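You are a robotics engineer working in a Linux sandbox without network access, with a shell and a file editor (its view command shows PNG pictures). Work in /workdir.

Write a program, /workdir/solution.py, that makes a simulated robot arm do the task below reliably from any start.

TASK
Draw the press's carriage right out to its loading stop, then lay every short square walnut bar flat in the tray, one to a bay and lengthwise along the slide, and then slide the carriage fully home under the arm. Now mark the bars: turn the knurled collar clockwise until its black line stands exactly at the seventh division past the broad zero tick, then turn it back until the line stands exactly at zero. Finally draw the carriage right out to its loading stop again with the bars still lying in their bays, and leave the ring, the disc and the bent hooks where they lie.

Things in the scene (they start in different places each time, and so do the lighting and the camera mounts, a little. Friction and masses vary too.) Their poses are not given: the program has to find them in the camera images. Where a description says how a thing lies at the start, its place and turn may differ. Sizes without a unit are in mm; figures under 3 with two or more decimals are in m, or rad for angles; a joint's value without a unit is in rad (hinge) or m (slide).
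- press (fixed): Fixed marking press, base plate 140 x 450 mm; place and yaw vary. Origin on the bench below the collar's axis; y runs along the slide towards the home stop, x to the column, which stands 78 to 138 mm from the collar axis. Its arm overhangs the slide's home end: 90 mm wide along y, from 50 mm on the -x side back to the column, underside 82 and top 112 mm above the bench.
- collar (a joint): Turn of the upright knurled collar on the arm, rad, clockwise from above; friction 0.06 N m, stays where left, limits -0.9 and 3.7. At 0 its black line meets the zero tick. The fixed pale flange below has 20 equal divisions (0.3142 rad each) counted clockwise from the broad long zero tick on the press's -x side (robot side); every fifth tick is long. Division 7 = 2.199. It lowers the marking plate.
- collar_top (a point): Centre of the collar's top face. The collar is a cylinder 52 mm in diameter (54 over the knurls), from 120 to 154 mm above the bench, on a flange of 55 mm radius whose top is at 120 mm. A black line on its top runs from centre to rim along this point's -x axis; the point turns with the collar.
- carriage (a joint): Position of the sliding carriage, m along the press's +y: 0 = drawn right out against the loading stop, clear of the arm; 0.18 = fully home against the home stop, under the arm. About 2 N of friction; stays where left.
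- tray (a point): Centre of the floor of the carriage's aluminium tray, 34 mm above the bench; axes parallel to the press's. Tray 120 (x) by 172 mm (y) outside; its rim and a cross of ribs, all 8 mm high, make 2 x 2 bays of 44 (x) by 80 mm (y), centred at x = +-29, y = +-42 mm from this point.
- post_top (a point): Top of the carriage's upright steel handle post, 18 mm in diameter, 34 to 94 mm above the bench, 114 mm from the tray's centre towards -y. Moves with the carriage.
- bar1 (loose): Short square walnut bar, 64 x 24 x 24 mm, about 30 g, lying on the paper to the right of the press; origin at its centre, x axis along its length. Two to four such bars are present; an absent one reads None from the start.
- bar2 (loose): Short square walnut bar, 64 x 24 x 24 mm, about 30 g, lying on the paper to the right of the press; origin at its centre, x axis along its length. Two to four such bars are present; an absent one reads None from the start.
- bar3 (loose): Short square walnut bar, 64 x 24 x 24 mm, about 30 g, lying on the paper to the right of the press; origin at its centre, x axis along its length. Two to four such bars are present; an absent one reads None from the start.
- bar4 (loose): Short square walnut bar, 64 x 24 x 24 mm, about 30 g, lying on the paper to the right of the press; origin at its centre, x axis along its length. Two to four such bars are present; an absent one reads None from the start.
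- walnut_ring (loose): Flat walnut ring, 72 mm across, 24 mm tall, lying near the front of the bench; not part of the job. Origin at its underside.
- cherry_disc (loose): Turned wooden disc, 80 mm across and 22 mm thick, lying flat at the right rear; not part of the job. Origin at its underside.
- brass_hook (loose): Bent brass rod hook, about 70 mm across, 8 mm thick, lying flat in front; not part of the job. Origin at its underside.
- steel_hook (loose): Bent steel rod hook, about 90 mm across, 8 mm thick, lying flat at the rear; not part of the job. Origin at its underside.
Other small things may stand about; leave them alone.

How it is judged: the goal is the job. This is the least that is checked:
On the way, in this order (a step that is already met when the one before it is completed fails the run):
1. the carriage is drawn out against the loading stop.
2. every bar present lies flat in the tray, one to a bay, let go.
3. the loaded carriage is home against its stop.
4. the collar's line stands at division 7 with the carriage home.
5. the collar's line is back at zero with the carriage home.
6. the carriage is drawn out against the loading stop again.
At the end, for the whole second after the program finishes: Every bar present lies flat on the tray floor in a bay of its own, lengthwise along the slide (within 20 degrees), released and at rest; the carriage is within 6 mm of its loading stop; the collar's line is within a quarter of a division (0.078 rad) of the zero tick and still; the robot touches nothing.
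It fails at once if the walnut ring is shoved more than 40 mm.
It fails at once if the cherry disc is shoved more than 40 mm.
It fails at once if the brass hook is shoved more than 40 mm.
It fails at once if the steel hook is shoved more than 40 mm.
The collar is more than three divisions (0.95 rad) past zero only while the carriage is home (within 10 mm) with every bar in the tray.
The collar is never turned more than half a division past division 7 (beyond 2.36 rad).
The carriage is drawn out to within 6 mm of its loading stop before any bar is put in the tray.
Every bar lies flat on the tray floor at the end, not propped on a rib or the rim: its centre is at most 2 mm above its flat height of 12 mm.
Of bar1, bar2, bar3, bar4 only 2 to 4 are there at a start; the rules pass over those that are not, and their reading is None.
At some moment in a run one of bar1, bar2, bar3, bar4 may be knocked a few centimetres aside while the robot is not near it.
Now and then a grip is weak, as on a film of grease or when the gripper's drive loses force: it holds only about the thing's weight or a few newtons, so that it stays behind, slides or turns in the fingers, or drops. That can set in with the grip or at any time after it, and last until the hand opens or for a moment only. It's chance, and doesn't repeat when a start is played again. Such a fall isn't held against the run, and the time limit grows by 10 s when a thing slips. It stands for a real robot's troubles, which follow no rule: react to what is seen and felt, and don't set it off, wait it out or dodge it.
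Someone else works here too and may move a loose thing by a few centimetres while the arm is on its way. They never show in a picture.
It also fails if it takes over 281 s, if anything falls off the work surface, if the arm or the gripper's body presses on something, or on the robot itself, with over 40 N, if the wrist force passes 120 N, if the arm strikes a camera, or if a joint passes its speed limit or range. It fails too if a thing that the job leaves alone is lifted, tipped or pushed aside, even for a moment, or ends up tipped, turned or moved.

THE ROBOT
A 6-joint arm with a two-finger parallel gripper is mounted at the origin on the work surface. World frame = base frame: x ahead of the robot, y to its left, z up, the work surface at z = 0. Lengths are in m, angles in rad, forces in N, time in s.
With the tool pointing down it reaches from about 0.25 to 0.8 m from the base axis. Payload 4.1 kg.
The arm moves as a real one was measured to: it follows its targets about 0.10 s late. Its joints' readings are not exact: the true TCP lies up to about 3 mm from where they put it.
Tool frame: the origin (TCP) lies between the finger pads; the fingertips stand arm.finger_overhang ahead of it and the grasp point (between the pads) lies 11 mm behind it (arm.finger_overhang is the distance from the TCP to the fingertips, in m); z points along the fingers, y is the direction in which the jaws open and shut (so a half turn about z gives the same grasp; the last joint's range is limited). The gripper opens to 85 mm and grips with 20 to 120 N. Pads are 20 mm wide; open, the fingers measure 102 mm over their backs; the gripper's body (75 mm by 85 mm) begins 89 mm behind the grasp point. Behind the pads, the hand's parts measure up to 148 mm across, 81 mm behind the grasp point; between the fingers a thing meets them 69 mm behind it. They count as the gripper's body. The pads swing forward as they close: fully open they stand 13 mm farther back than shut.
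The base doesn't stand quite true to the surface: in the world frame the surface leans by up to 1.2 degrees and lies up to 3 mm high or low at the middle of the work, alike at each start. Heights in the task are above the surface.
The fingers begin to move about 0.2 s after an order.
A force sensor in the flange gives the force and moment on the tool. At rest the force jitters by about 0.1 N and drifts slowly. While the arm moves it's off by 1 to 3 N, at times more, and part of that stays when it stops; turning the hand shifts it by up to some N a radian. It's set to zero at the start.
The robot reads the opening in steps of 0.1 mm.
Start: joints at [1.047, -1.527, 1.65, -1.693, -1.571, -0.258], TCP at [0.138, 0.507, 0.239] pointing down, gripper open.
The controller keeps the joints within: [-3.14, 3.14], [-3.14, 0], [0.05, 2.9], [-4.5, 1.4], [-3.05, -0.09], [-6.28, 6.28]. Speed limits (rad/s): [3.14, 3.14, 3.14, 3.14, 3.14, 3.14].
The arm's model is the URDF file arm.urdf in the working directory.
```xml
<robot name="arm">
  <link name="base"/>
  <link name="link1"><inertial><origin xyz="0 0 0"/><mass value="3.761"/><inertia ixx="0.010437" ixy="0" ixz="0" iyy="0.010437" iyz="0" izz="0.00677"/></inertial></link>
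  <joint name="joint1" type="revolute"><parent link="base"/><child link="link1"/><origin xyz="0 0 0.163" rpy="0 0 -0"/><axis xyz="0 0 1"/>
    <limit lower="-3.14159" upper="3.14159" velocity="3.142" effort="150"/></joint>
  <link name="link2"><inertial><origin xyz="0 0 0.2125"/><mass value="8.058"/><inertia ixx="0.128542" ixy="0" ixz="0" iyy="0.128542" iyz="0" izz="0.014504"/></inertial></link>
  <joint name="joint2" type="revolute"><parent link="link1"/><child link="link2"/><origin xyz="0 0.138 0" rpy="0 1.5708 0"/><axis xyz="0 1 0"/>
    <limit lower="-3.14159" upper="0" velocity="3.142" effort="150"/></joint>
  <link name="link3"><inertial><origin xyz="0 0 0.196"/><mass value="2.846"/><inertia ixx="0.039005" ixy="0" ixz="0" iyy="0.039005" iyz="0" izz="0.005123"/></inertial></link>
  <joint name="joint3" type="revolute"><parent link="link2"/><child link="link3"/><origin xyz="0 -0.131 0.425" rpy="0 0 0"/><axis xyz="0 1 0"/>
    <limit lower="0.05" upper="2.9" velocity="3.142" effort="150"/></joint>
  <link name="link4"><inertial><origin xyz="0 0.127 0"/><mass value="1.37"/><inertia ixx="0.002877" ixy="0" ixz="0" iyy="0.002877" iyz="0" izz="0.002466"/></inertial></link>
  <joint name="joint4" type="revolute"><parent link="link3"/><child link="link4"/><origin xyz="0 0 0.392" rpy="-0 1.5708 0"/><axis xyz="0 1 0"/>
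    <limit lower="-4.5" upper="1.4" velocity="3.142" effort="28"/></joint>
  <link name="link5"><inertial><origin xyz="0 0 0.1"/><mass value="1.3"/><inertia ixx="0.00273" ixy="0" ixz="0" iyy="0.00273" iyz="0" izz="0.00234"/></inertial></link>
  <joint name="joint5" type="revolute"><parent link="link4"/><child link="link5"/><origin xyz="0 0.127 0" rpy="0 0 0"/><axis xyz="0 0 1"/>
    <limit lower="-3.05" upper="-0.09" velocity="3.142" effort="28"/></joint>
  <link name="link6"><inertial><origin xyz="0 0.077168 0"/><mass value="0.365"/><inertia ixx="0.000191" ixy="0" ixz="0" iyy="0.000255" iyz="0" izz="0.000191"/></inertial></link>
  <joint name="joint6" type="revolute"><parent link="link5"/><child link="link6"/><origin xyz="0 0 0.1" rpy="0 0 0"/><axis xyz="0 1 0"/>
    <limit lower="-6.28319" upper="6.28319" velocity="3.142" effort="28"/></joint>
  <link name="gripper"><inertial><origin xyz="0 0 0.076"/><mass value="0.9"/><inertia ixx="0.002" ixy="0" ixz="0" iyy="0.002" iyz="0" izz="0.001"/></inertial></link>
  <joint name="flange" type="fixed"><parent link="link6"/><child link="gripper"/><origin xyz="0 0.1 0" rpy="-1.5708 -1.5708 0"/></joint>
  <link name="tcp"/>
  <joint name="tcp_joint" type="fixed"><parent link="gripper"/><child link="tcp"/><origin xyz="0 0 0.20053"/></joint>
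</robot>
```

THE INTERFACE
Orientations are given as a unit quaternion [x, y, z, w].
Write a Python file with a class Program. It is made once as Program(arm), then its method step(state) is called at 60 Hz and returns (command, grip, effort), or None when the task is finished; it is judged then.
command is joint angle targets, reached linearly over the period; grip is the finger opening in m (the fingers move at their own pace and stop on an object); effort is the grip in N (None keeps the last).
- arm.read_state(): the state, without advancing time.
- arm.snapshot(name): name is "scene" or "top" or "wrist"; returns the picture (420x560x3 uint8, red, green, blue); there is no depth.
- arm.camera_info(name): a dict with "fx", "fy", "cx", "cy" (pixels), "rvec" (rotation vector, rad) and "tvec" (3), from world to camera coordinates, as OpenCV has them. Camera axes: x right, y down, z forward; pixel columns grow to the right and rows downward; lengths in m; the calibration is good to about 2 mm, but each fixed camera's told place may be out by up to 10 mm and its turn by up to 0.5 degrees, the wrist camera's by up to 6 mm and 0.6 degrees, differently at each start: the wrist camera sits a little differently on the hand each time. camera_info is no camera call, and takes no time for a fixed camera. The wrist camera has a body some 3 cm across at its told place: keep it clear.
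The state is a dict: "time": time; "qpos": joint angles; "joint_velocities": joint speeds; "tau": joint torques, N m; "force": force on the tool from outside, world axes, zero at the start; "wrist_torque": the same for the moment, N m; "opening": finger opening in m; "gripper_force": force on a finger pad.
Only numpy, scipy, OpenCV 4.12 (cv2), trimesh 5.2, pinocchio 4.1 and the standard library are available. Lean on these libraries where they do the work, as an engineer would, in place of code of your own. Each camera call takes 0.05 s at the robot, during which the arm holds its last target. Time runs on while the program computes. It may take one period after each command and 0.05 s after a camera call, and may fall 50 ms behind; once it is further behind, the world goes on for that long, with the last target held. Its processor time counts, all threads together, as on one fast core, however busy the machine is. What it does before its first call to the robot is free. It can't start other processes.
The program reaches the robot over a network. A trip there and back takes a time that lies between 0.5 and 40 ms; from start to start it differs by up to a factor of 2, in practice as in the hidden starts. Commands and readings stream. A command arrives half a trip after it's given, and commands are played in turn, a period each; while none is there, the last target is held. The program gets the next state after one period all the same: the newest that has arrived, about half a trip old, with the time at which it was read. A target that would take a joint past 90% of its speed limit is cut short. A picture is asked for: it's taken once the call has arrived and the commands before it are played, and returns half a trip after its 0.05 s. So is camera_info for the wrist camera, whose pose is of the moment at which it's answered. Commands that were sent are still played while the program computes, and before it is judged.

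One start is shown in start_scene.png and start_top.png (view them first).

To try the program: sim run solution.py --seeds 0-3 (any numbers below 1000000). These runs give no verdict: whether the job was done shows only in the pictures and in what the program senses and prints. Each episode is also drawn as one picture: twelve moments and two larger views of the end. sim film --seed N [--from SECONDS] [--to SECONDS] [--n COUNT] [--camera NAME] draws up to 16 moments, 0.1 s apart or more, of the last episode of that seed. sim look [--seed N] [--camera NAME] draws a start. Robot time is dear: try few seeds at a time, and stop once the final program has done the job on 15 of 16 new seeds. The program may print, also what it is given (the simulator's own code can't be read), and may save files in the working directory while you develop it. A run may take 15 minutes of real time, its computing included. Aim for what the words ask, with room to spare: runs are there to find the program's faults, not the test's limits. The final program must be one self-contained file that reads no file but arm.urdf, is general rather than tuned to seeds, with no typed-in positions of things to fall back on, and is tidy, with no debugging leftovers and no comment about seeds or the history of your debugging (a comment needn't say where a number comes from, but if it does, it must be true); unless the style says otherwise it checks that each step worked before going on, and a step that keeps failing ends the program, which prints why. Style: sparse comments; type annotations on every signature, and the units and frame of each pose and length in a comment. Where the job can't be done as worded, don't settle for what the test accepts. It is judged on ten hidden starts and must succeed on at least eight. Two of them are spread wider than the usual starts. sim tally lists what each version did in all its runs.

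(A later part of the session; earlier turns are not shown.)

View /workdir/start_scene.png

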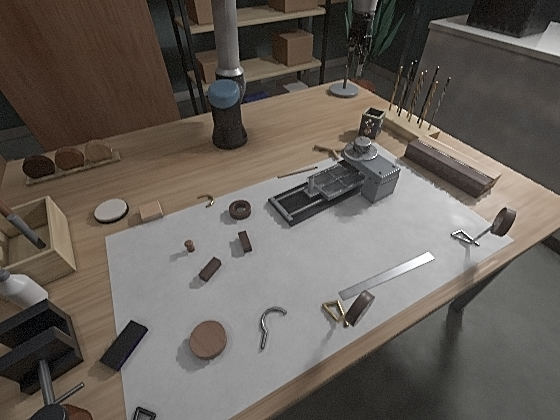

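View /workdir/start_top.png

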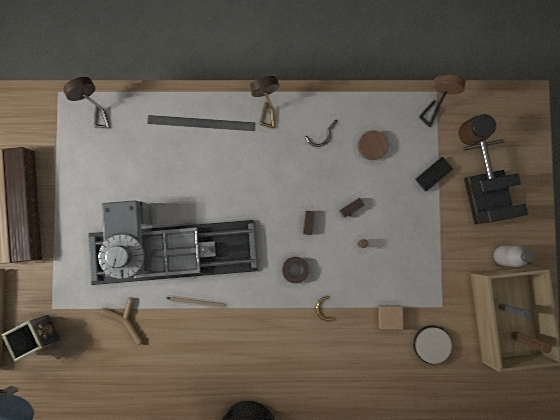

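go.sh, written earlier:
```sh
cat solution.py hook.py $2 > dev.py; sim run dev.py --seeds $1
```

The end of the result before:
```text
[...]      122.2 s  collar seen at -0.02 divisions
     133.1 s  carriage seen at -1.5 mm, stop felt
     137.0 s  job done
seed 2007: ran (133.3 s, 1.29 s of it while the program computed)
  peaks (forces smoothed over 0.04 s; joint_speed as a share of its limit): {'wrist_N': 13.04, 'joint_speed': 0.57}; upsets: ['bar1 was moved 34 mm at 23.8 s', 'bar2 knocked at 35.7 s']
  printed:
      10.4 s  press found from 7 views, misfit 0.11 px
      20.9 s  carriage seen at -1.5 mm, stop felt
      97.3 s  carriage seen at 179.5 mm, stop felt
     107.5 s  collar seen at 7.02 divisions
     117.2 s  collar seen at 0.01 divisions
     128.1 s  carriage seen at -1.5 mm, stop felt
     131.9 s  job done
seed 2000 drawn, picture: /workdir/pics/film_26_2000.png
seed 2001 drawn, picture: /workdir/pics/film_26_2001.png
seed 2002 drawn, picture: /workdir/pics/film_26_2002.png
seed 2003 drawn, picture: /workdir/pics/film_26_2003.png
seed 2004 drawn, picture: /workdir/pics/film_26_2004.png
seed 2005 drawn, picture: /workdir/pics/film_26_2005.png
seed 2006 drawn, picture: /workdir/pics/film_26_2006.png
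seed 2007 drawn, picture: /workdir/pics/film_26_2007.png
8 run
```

```bash
cd /workdir; cat > ends.py <<'E'
import sys,glob,cv2,numpy as np
o=[]
for s in range(int(sys.argv[1]),int(sys.argv[2])+1):
    im=cv2.imread(sorted(glob.glob(f'pics/film_*_{s}.png'))[-1]); e=im[675:].copy(); e[-225:,:300]=im[:225,:300]; cv2.putText(e,str(s),(120,30),0,1,(0,0,255),2); o.append(e)
cv2.imwrite('m.png',np.vstack([np.hstack(o[i:i+2]) for i in range(0,len(o),2)]))
E
python3 ends.py 2000 2007
```

View /workdir/m.png

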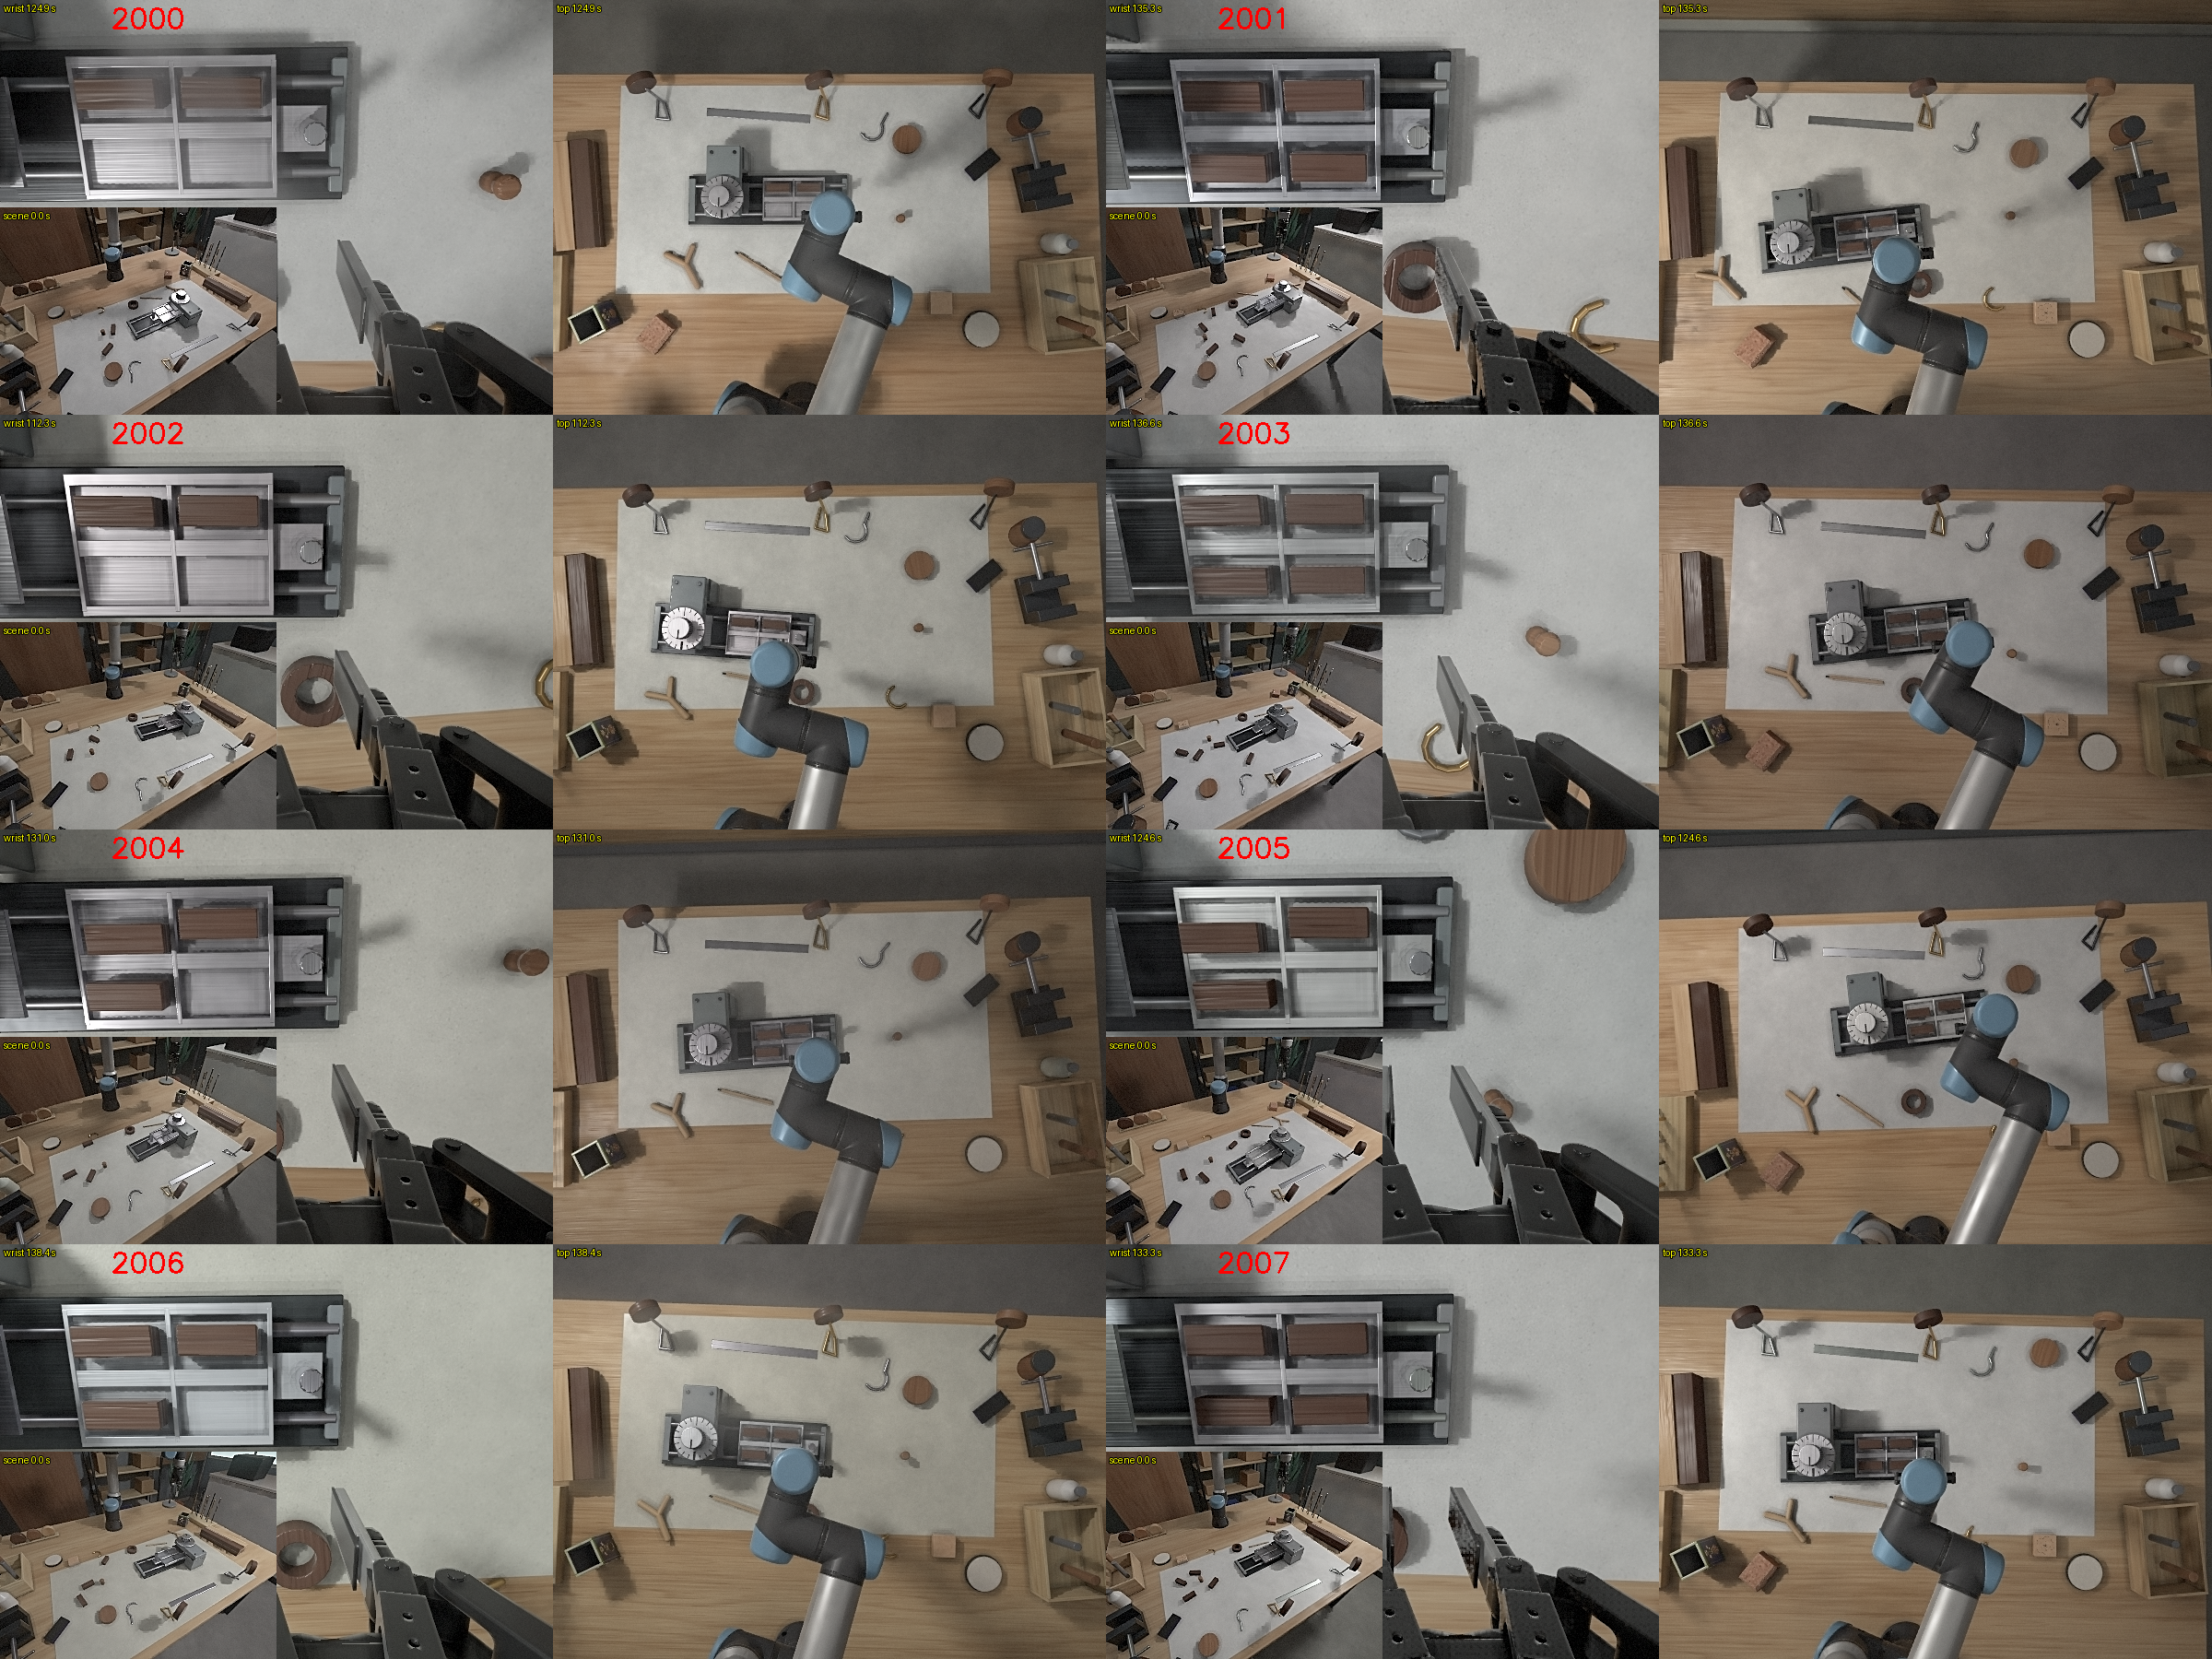

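```bash
cd /workdir; sim run solution.py --seeds 2008-2015 | tee f2.txt | grep -v "bars in their bays: ., astray on the press: 0\|drawn"; python3 ends.py 2008 2015; sim tally
```

View /workdir/m.png

```text
seed 2008: ran (136.0 s, 1.64 s of it while the program computed)
  peaks (forces smoothed over 0.04 s; joint_speed as a share of its limit): {'wrist_N': 11.89, 'joint_speed': 0.56}; upsets: ['bar1 knocked at 10.7 s']
  printed:
      10.2 s  press found from 7 views, misfit 0.13 px
      20.7 s  carriage seen at -1.5 mm, stop felt
     100.0 s  carriage seen at 180.0 mm, stop felt
     110.1 s  collar seen at 7.01 divisions
     119.8 s  collar seen at -0.01 divisions
     130.7 s  carriage seen at -1.5 mm, stop felt
     134.7 s  job done
seed 2009: ran (130.13 s, 2.33 s of it while the program computed)
  peaks (forces smoothed over 0.04 s; joint_speed as a share of its limit): {'wrist_N': 13.06, 'joint_speed': 0.57}; upsets: ['bar2 was moved 31 mm at 23.7 s', 'bar3 knocked at 59.0 s']
  printed:
      10.0 s  press found from 7 views, misfit 0.12 px
      20.5 s  carriage seen at -1.5 mm, stop felt
      93.4 s  carriage seen at 179.5 mm, stop felt
     104.2 s  collar seen at 7.01 divisions
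     114.0 s  collar seen at -0.01 divisions
     124.8 s  carriage seen at -1.5 mm, stop felt
     128.8 s  job done
seed 2010: ran (129.72 s, 1.31 s of it while the program computed)
  peaks (forces smoothed over 0.04 s; joint_speed as a share of its limit): {'wrist_N': 13.62, 'joint_speed': 0.56}; upsets: ['bar2 knocked at 32.1 s']
  printed:
      10.5 s  press found from 7 views, misfit 0.11 px
      21.5 s  carriage seen at -1.0 mm, stop felt
      29.9 s  the grip on the bar did not hold
      40.1 s  the grip on the bar did not hold
      93.9 s  carriage seen at 180.0 mm, stop felt
     104.3 s  collar seen at 7.00 divisions
     113.8 s  collar seen at -0.01 divisions
     124.6 s  carriage seen at -1.0 mm, stop felt
     128.4 s  job done
seed 2011: ran (135.05 s, 1.52 s of it while the program computed)
  peaks (forces smoothed over 0.04 s; joint_speed as a share of its limit): {'wrist_N': 11.54, 'joint_speed': 0.57}; upsets: ['bar1 was moved 30 mm at 24.2 s', 'bar4 knocked at 54.6 s']
  printed:
      10.4 s  press found from 7 views, misfit 0.10 px
      21.1 s  carriage seen at -1.0 mm, stop felt
      63.8 s  bars in their bays: 1, astray on the press: 1
      72.6 s  bars in their bays: 1, astray on the press: 1
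      98.9 s  carriage seen at 179.5 mm, stop felt
     109.4 s  collar seen at 6.99 divisions
     119.1 s  collar seen at 0.00 divisions
     129.9 s  carriage seen at -1.0 mm, stop felt
     133.7 s  job done
seed 2012: ran (153.52 s, 1.92 s of it while the program computed)
  peaks (forces smoothed over 0.04 s; joint_speed as a share of its limit): {'wrist_N': 15.76, 'joint_speed': 0.57}; upsets: ['bar3 knocked at 57.2 s']
  printed:
      10.1 s  press found from 7 views, misfit 0.12 px
      21.1 s  carriage seen at -2.0 mm, stop felt
      73.8 s  bars in their bays: 2, astray on the press: 1
     117.5 s  carriage seen at 179.5 mm, stop felt
     127.5 s  collar seen at 7.00 divisions
     137.2 s  collar seen at 0.04 divisions
     148.2 s  carriage seen at -2.0 mm, stop felt
     152.2 s  job done
seed 2013: ran (149.82 s, 1.85 s of it while the program computed)
  peaks (forces smoothed over 0.04 s; joint_speed as a share of its limit): {'wrist_N': 12.32, 'joint_speed': 0.57}; upsets: ['bar1 was moved 24 mm at 24.6 s', 'bar4 knocked at 39.4 s']
  printed:
      10.4 s  press found from 7 views, misfit 0.11 px
      21.3 s  carriage seen at -1.0 mm, stop felt
      47.0 s  the grip on the bar did not hold
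     113.0 s  carriage seen at 180.0 mm, stop felt
     123.3 s  collar seen at 7.01 divisions
     133.8 s  collar seen at -0.01 divisions
     144.6 s  carriage seen at -1.0 mm, stop felt
     148.5 s  job done
seed 2014: ran (123.19 s, 1.68 s of it while the program computed)
  peaks (forces smoothed over 0.04 s; joint_speed as a share of its limit): {'wrist_N': 22.54, 'joint_speed': 0.57}; upsets: ['bar2 was moved 28 mm at 24.2 s', 'bar3 knocked at 55.0 s']
  printed:
      10.2 s  press found from 7 views, misfit 0.13 px
      21.1 s  carriage seen at -2.0 mm, stop felt
      60.4 s  bars in their bays: 1, astray on the press: 1
      87.4 s  carriage seen at 179.5 mm, stop felt
      97.3 s  collar seen at 7.02 divisions
     107.1 s  collar seen at 0.01 divisions
     118.0 s  carriage seen at -2.0 mm, stop felt
     121.8 s  job done
seed 2015: ran (123.19 s, 1.3 s of it while the program computed)
  peaks (forces smoothed over 0.04 s; joint_speed as a share of its limit): {'wrist_N': 14.77, 'joint_speed': 0.56}; upsets: ['bar2 was moved 31 mm at 23.8 s']
  printed:
      10.7 s  press found from 7 views, misfit 0.14 px
      20.9 s  carriage seen at -1.0 mm, stop felt
      86.6 s  carriage seen at 180.0 mm, stop felt
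      97.5 s  collar seen at 7.00 divisions
     107.3 s  collar seen at -0.01 divisions
     118.0 s  carriage seen at -1.0 mm, stop felt
     121.8 s  job done
8 run
version 1, probe0.py: 2 runs, on seeds 0-1; peak wrist force 0 N, highest fall 0 mm, largest shift of a thing to be left alone 0 mm
version 2, probe1.py: 1 runs, on seeds 0; peak wrist force 3 N, highest fall 0 mm, largest shift of a thing to be left alone 0 mm
version 3, dev.py: 1 runs, on seeds 0; peak wrist force 20 N, highest fall 5 mm, largest shift of a thing to be left alone 0 mm
version 4, dev.py: 3 runs, on seeds 0-2; peak wrist force 72 N, highest fall 0 mm, largest shift of a thing to be left alone 0 mm
version 5, dev.py: 4 runs, on seeds 3-6; peak wrist force 13 N, highest fall 0 mm, largest shift of a thing to be left alone 0 mm
version 6, dev.py: 3 runs, on seeds 0,2,7; peak wrist force 35 N, highest fall 46 mm, largest shift of a thing to be left alone 0 mm
version 7, dev.py: 4 runs, on seeds 103,111,116,127; peak wrist force 16 N, highest fall 0 mm, largest shift of a thing to be left alone 0 mm
version 8, solution.py as it stands: 16 runs, on seeds 2000-2015; peak wrist force 22 N, highest fall 1 mm, largest shift of a thing to be left alone 0 mm
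```

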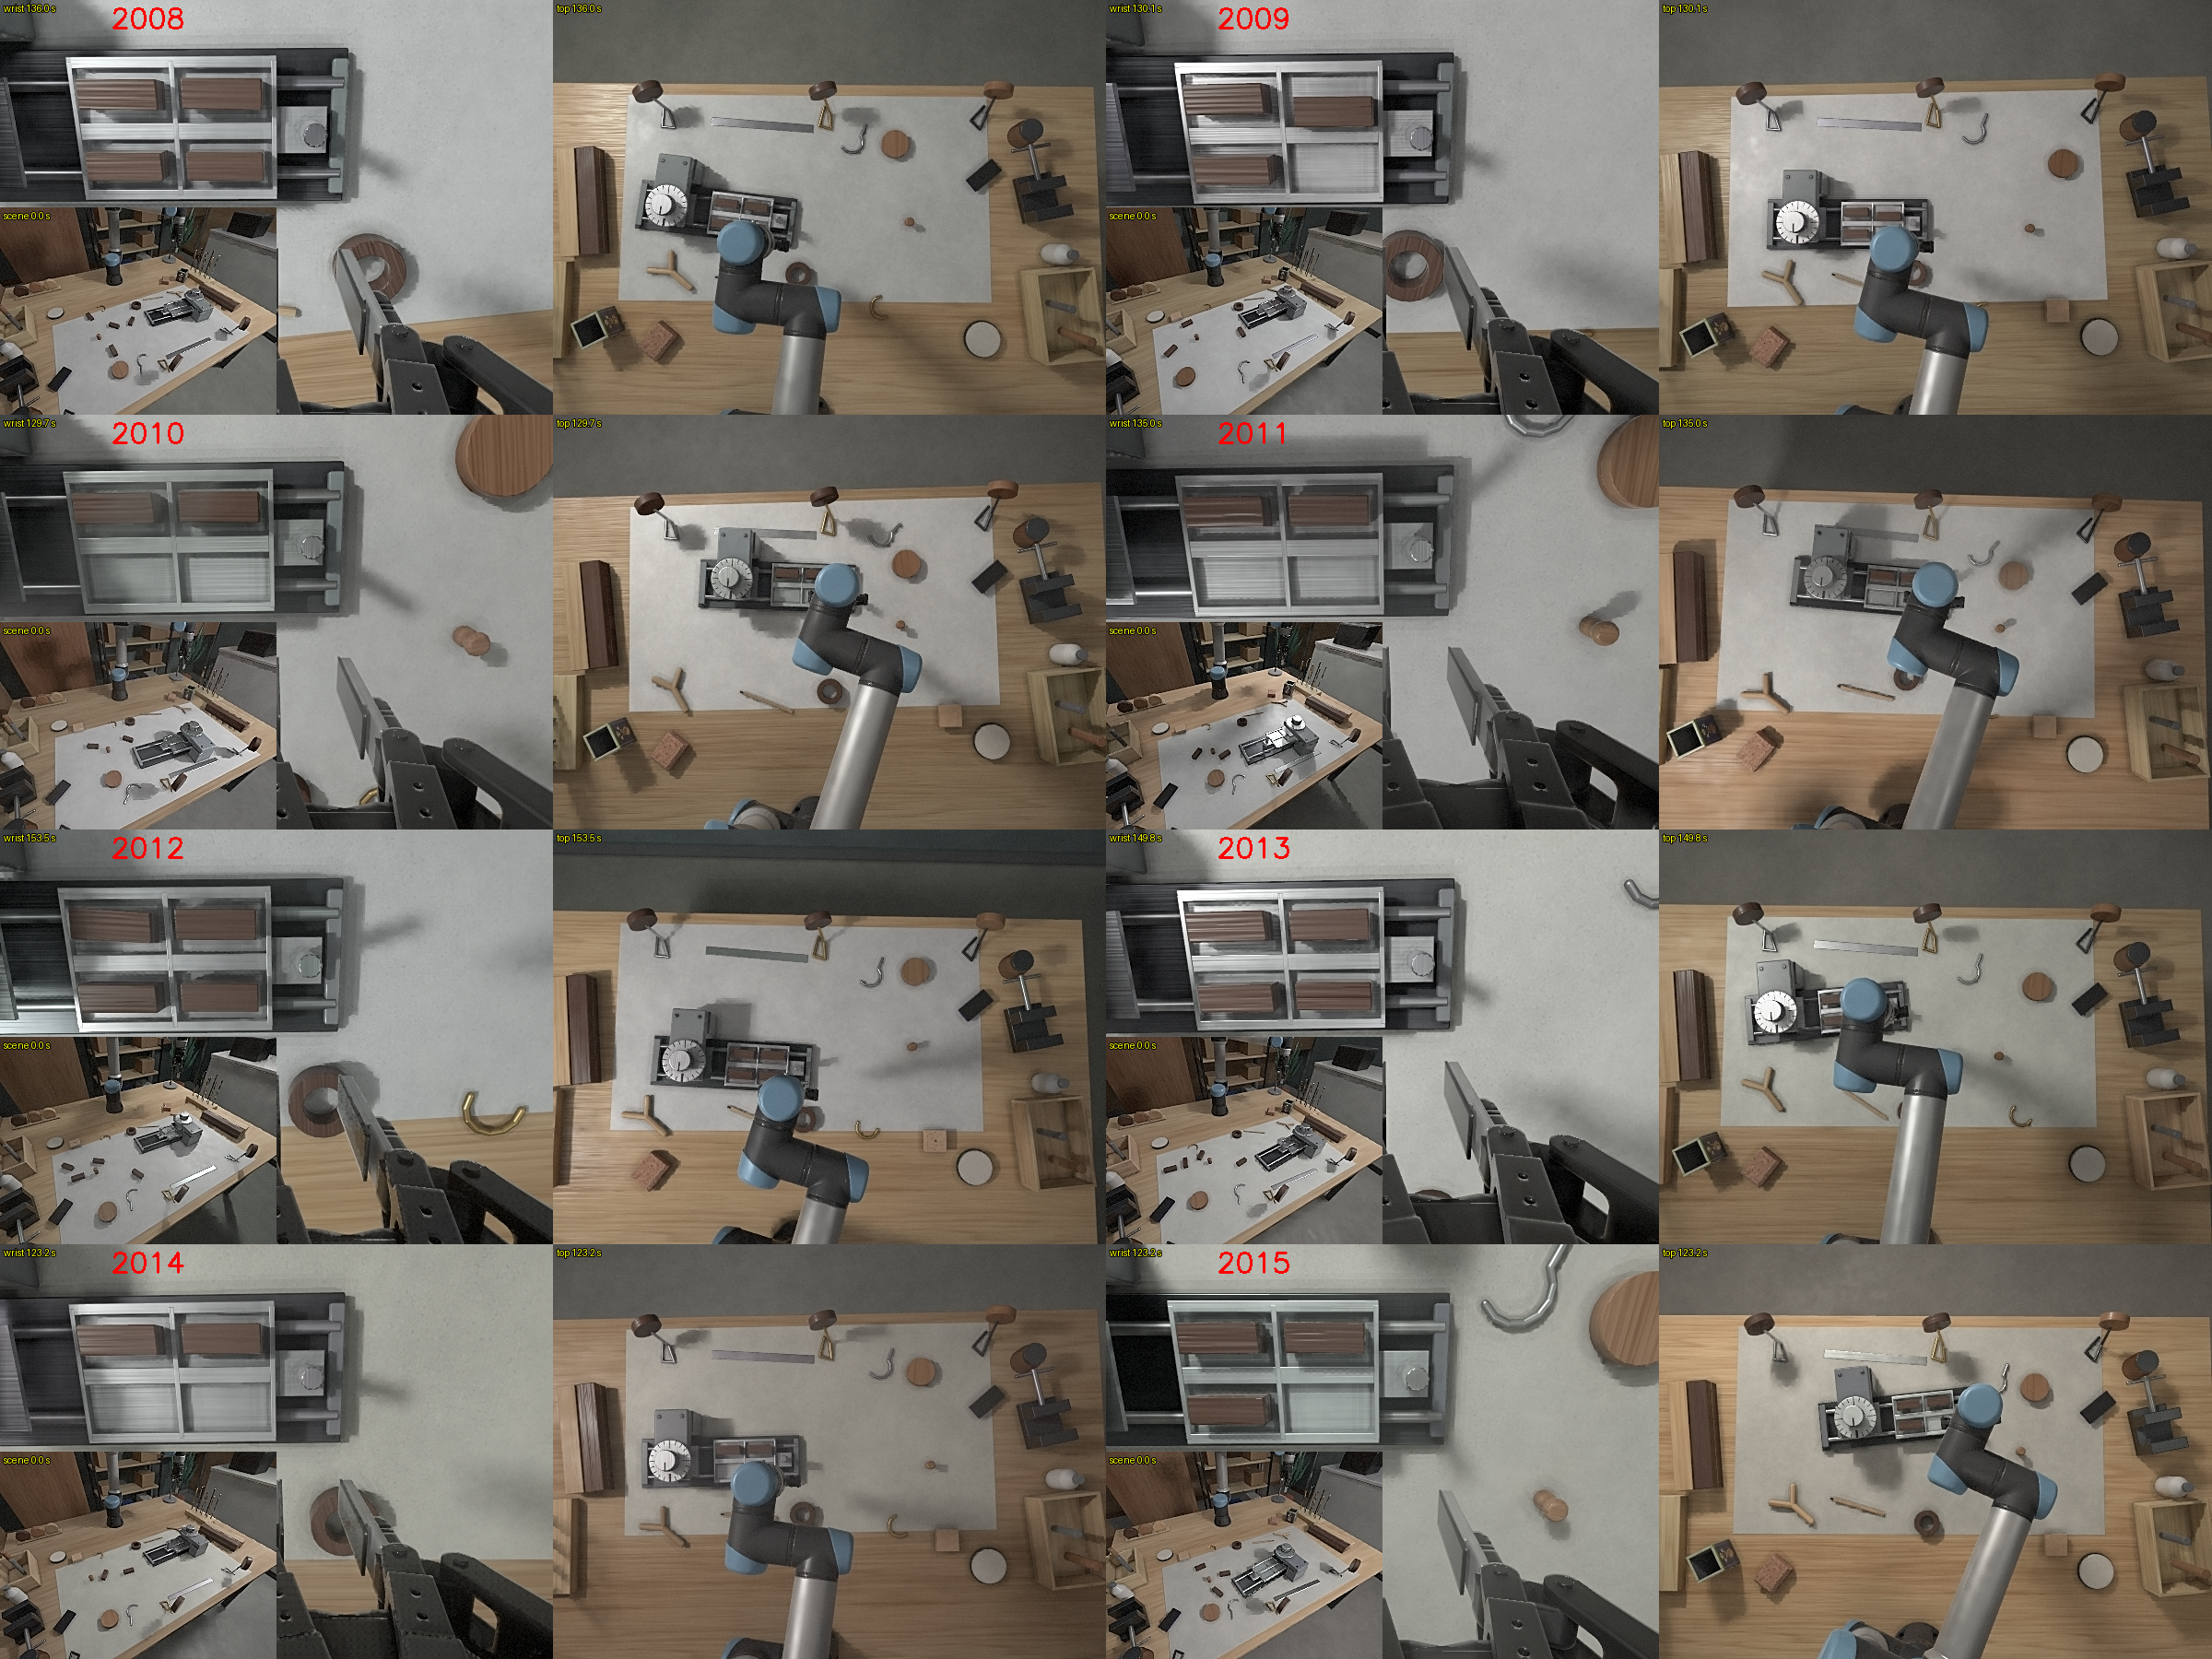

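```bash
cd /workdir; sed -n '/^seed 2011: ran/,/job done/p' f2.txt; cat f1.txt f2.txt | grep -c "knocked"; cat f1.txt f2.txt | grep -c "was moved"; sim film --seed 2011 --from 54 --to 86 --n 16 --camera wrist; mkdir -p /tmp/scratch; mv d *.txt a.png b.png m*.png probe*.py t?.py ed.py geo.py hook.py stress.py dev.py go.sh show.py plot.py peaks.py ends.py __pycache__ /tmp/scratch/; ls; ls -t pics | head -1; cp pics/$(ls -t pics | head -1) /tmp/scratch/last.png
```

View /tmp/scratch/last.png

```text
seed 2011: ran (135.05 s, 1.52 s of it while the program computed)
  peaks (forces smoothed over 0.04 s; joint_speed as a share of its limit): {'wrist_N': 11.54, 'joint_speed': 0.57}; upsets: ['bar1 was moved 30 mm at 24.2 s', 'bar4 knocked at 54.6 s']
  printed:
      10.4 s  press found from 7 views, misfit 0.10 px
      21.1 s  carriage seen at -1.0 mm, stop felt
      23.0 s  bars in their bays: 0, astray on the press: 0
      38.8 s  bars in their bays: 1, astray on the press: 0
      54.1 s  bars in their bays: 2, astray on the press: 0
      63.8 s  bars in their bays: 1, astray on the press: 1
      72.6 s  bars in their bays: 1, astray on the press: 1
      87.4 s  bars in their bays: 2, astray on the press: 0
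      98.9 s  carriage seen at 179.5 mm, stop felt
     109.4 s  collar seen at 6.99 divisions
     119.1 s  collar seen at 0.00 divisions
     129.9 s  carriage seen at -1.0 mm, stop felt
     131.8 s  bars in their bays: 2, astray on the press: 0
     133.7 s  job done
12
10
picture: /workdir/pics/part_0_2011.png
arm.urdf
pics
solution.py
start_scene.png
start_top.png
part_0_2011.png
mv: cannot stat '__pycache__': No such file or directory
```

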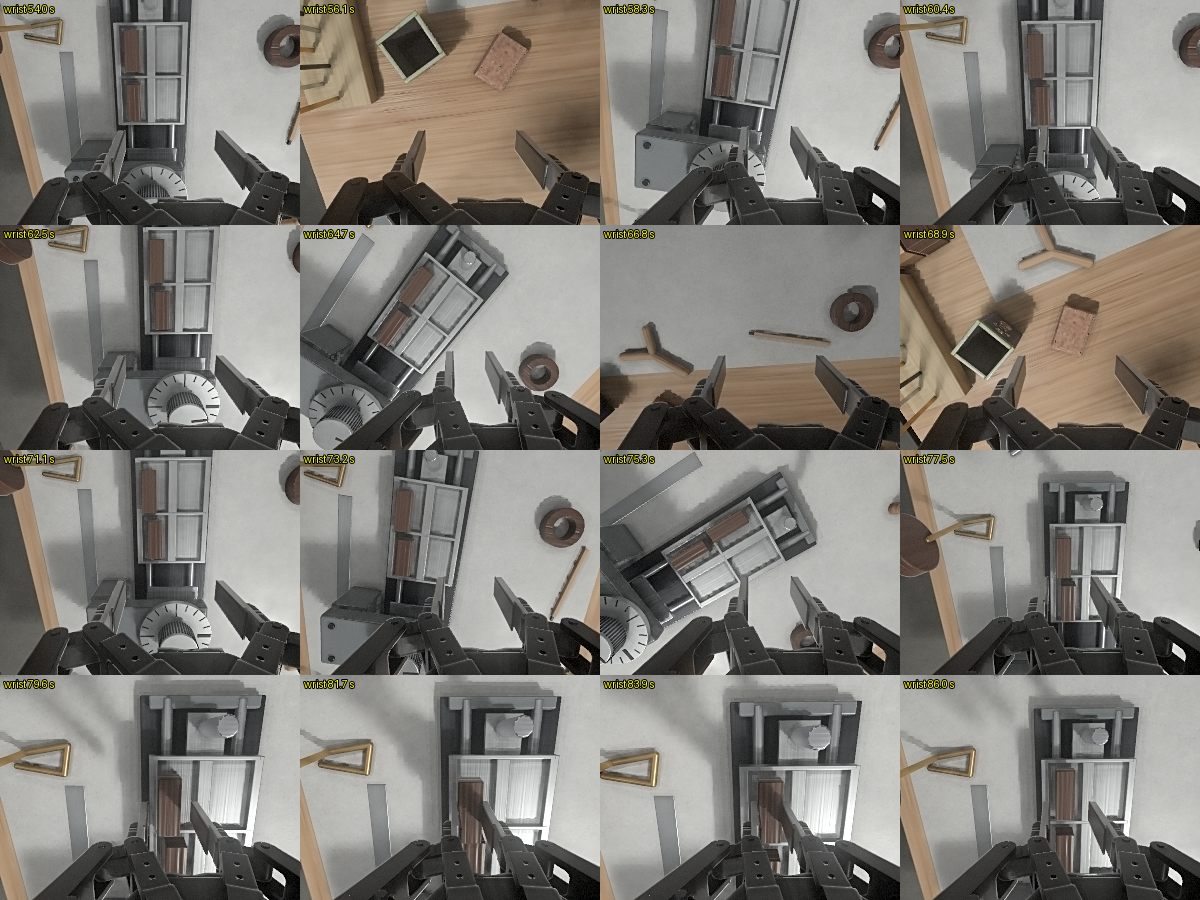

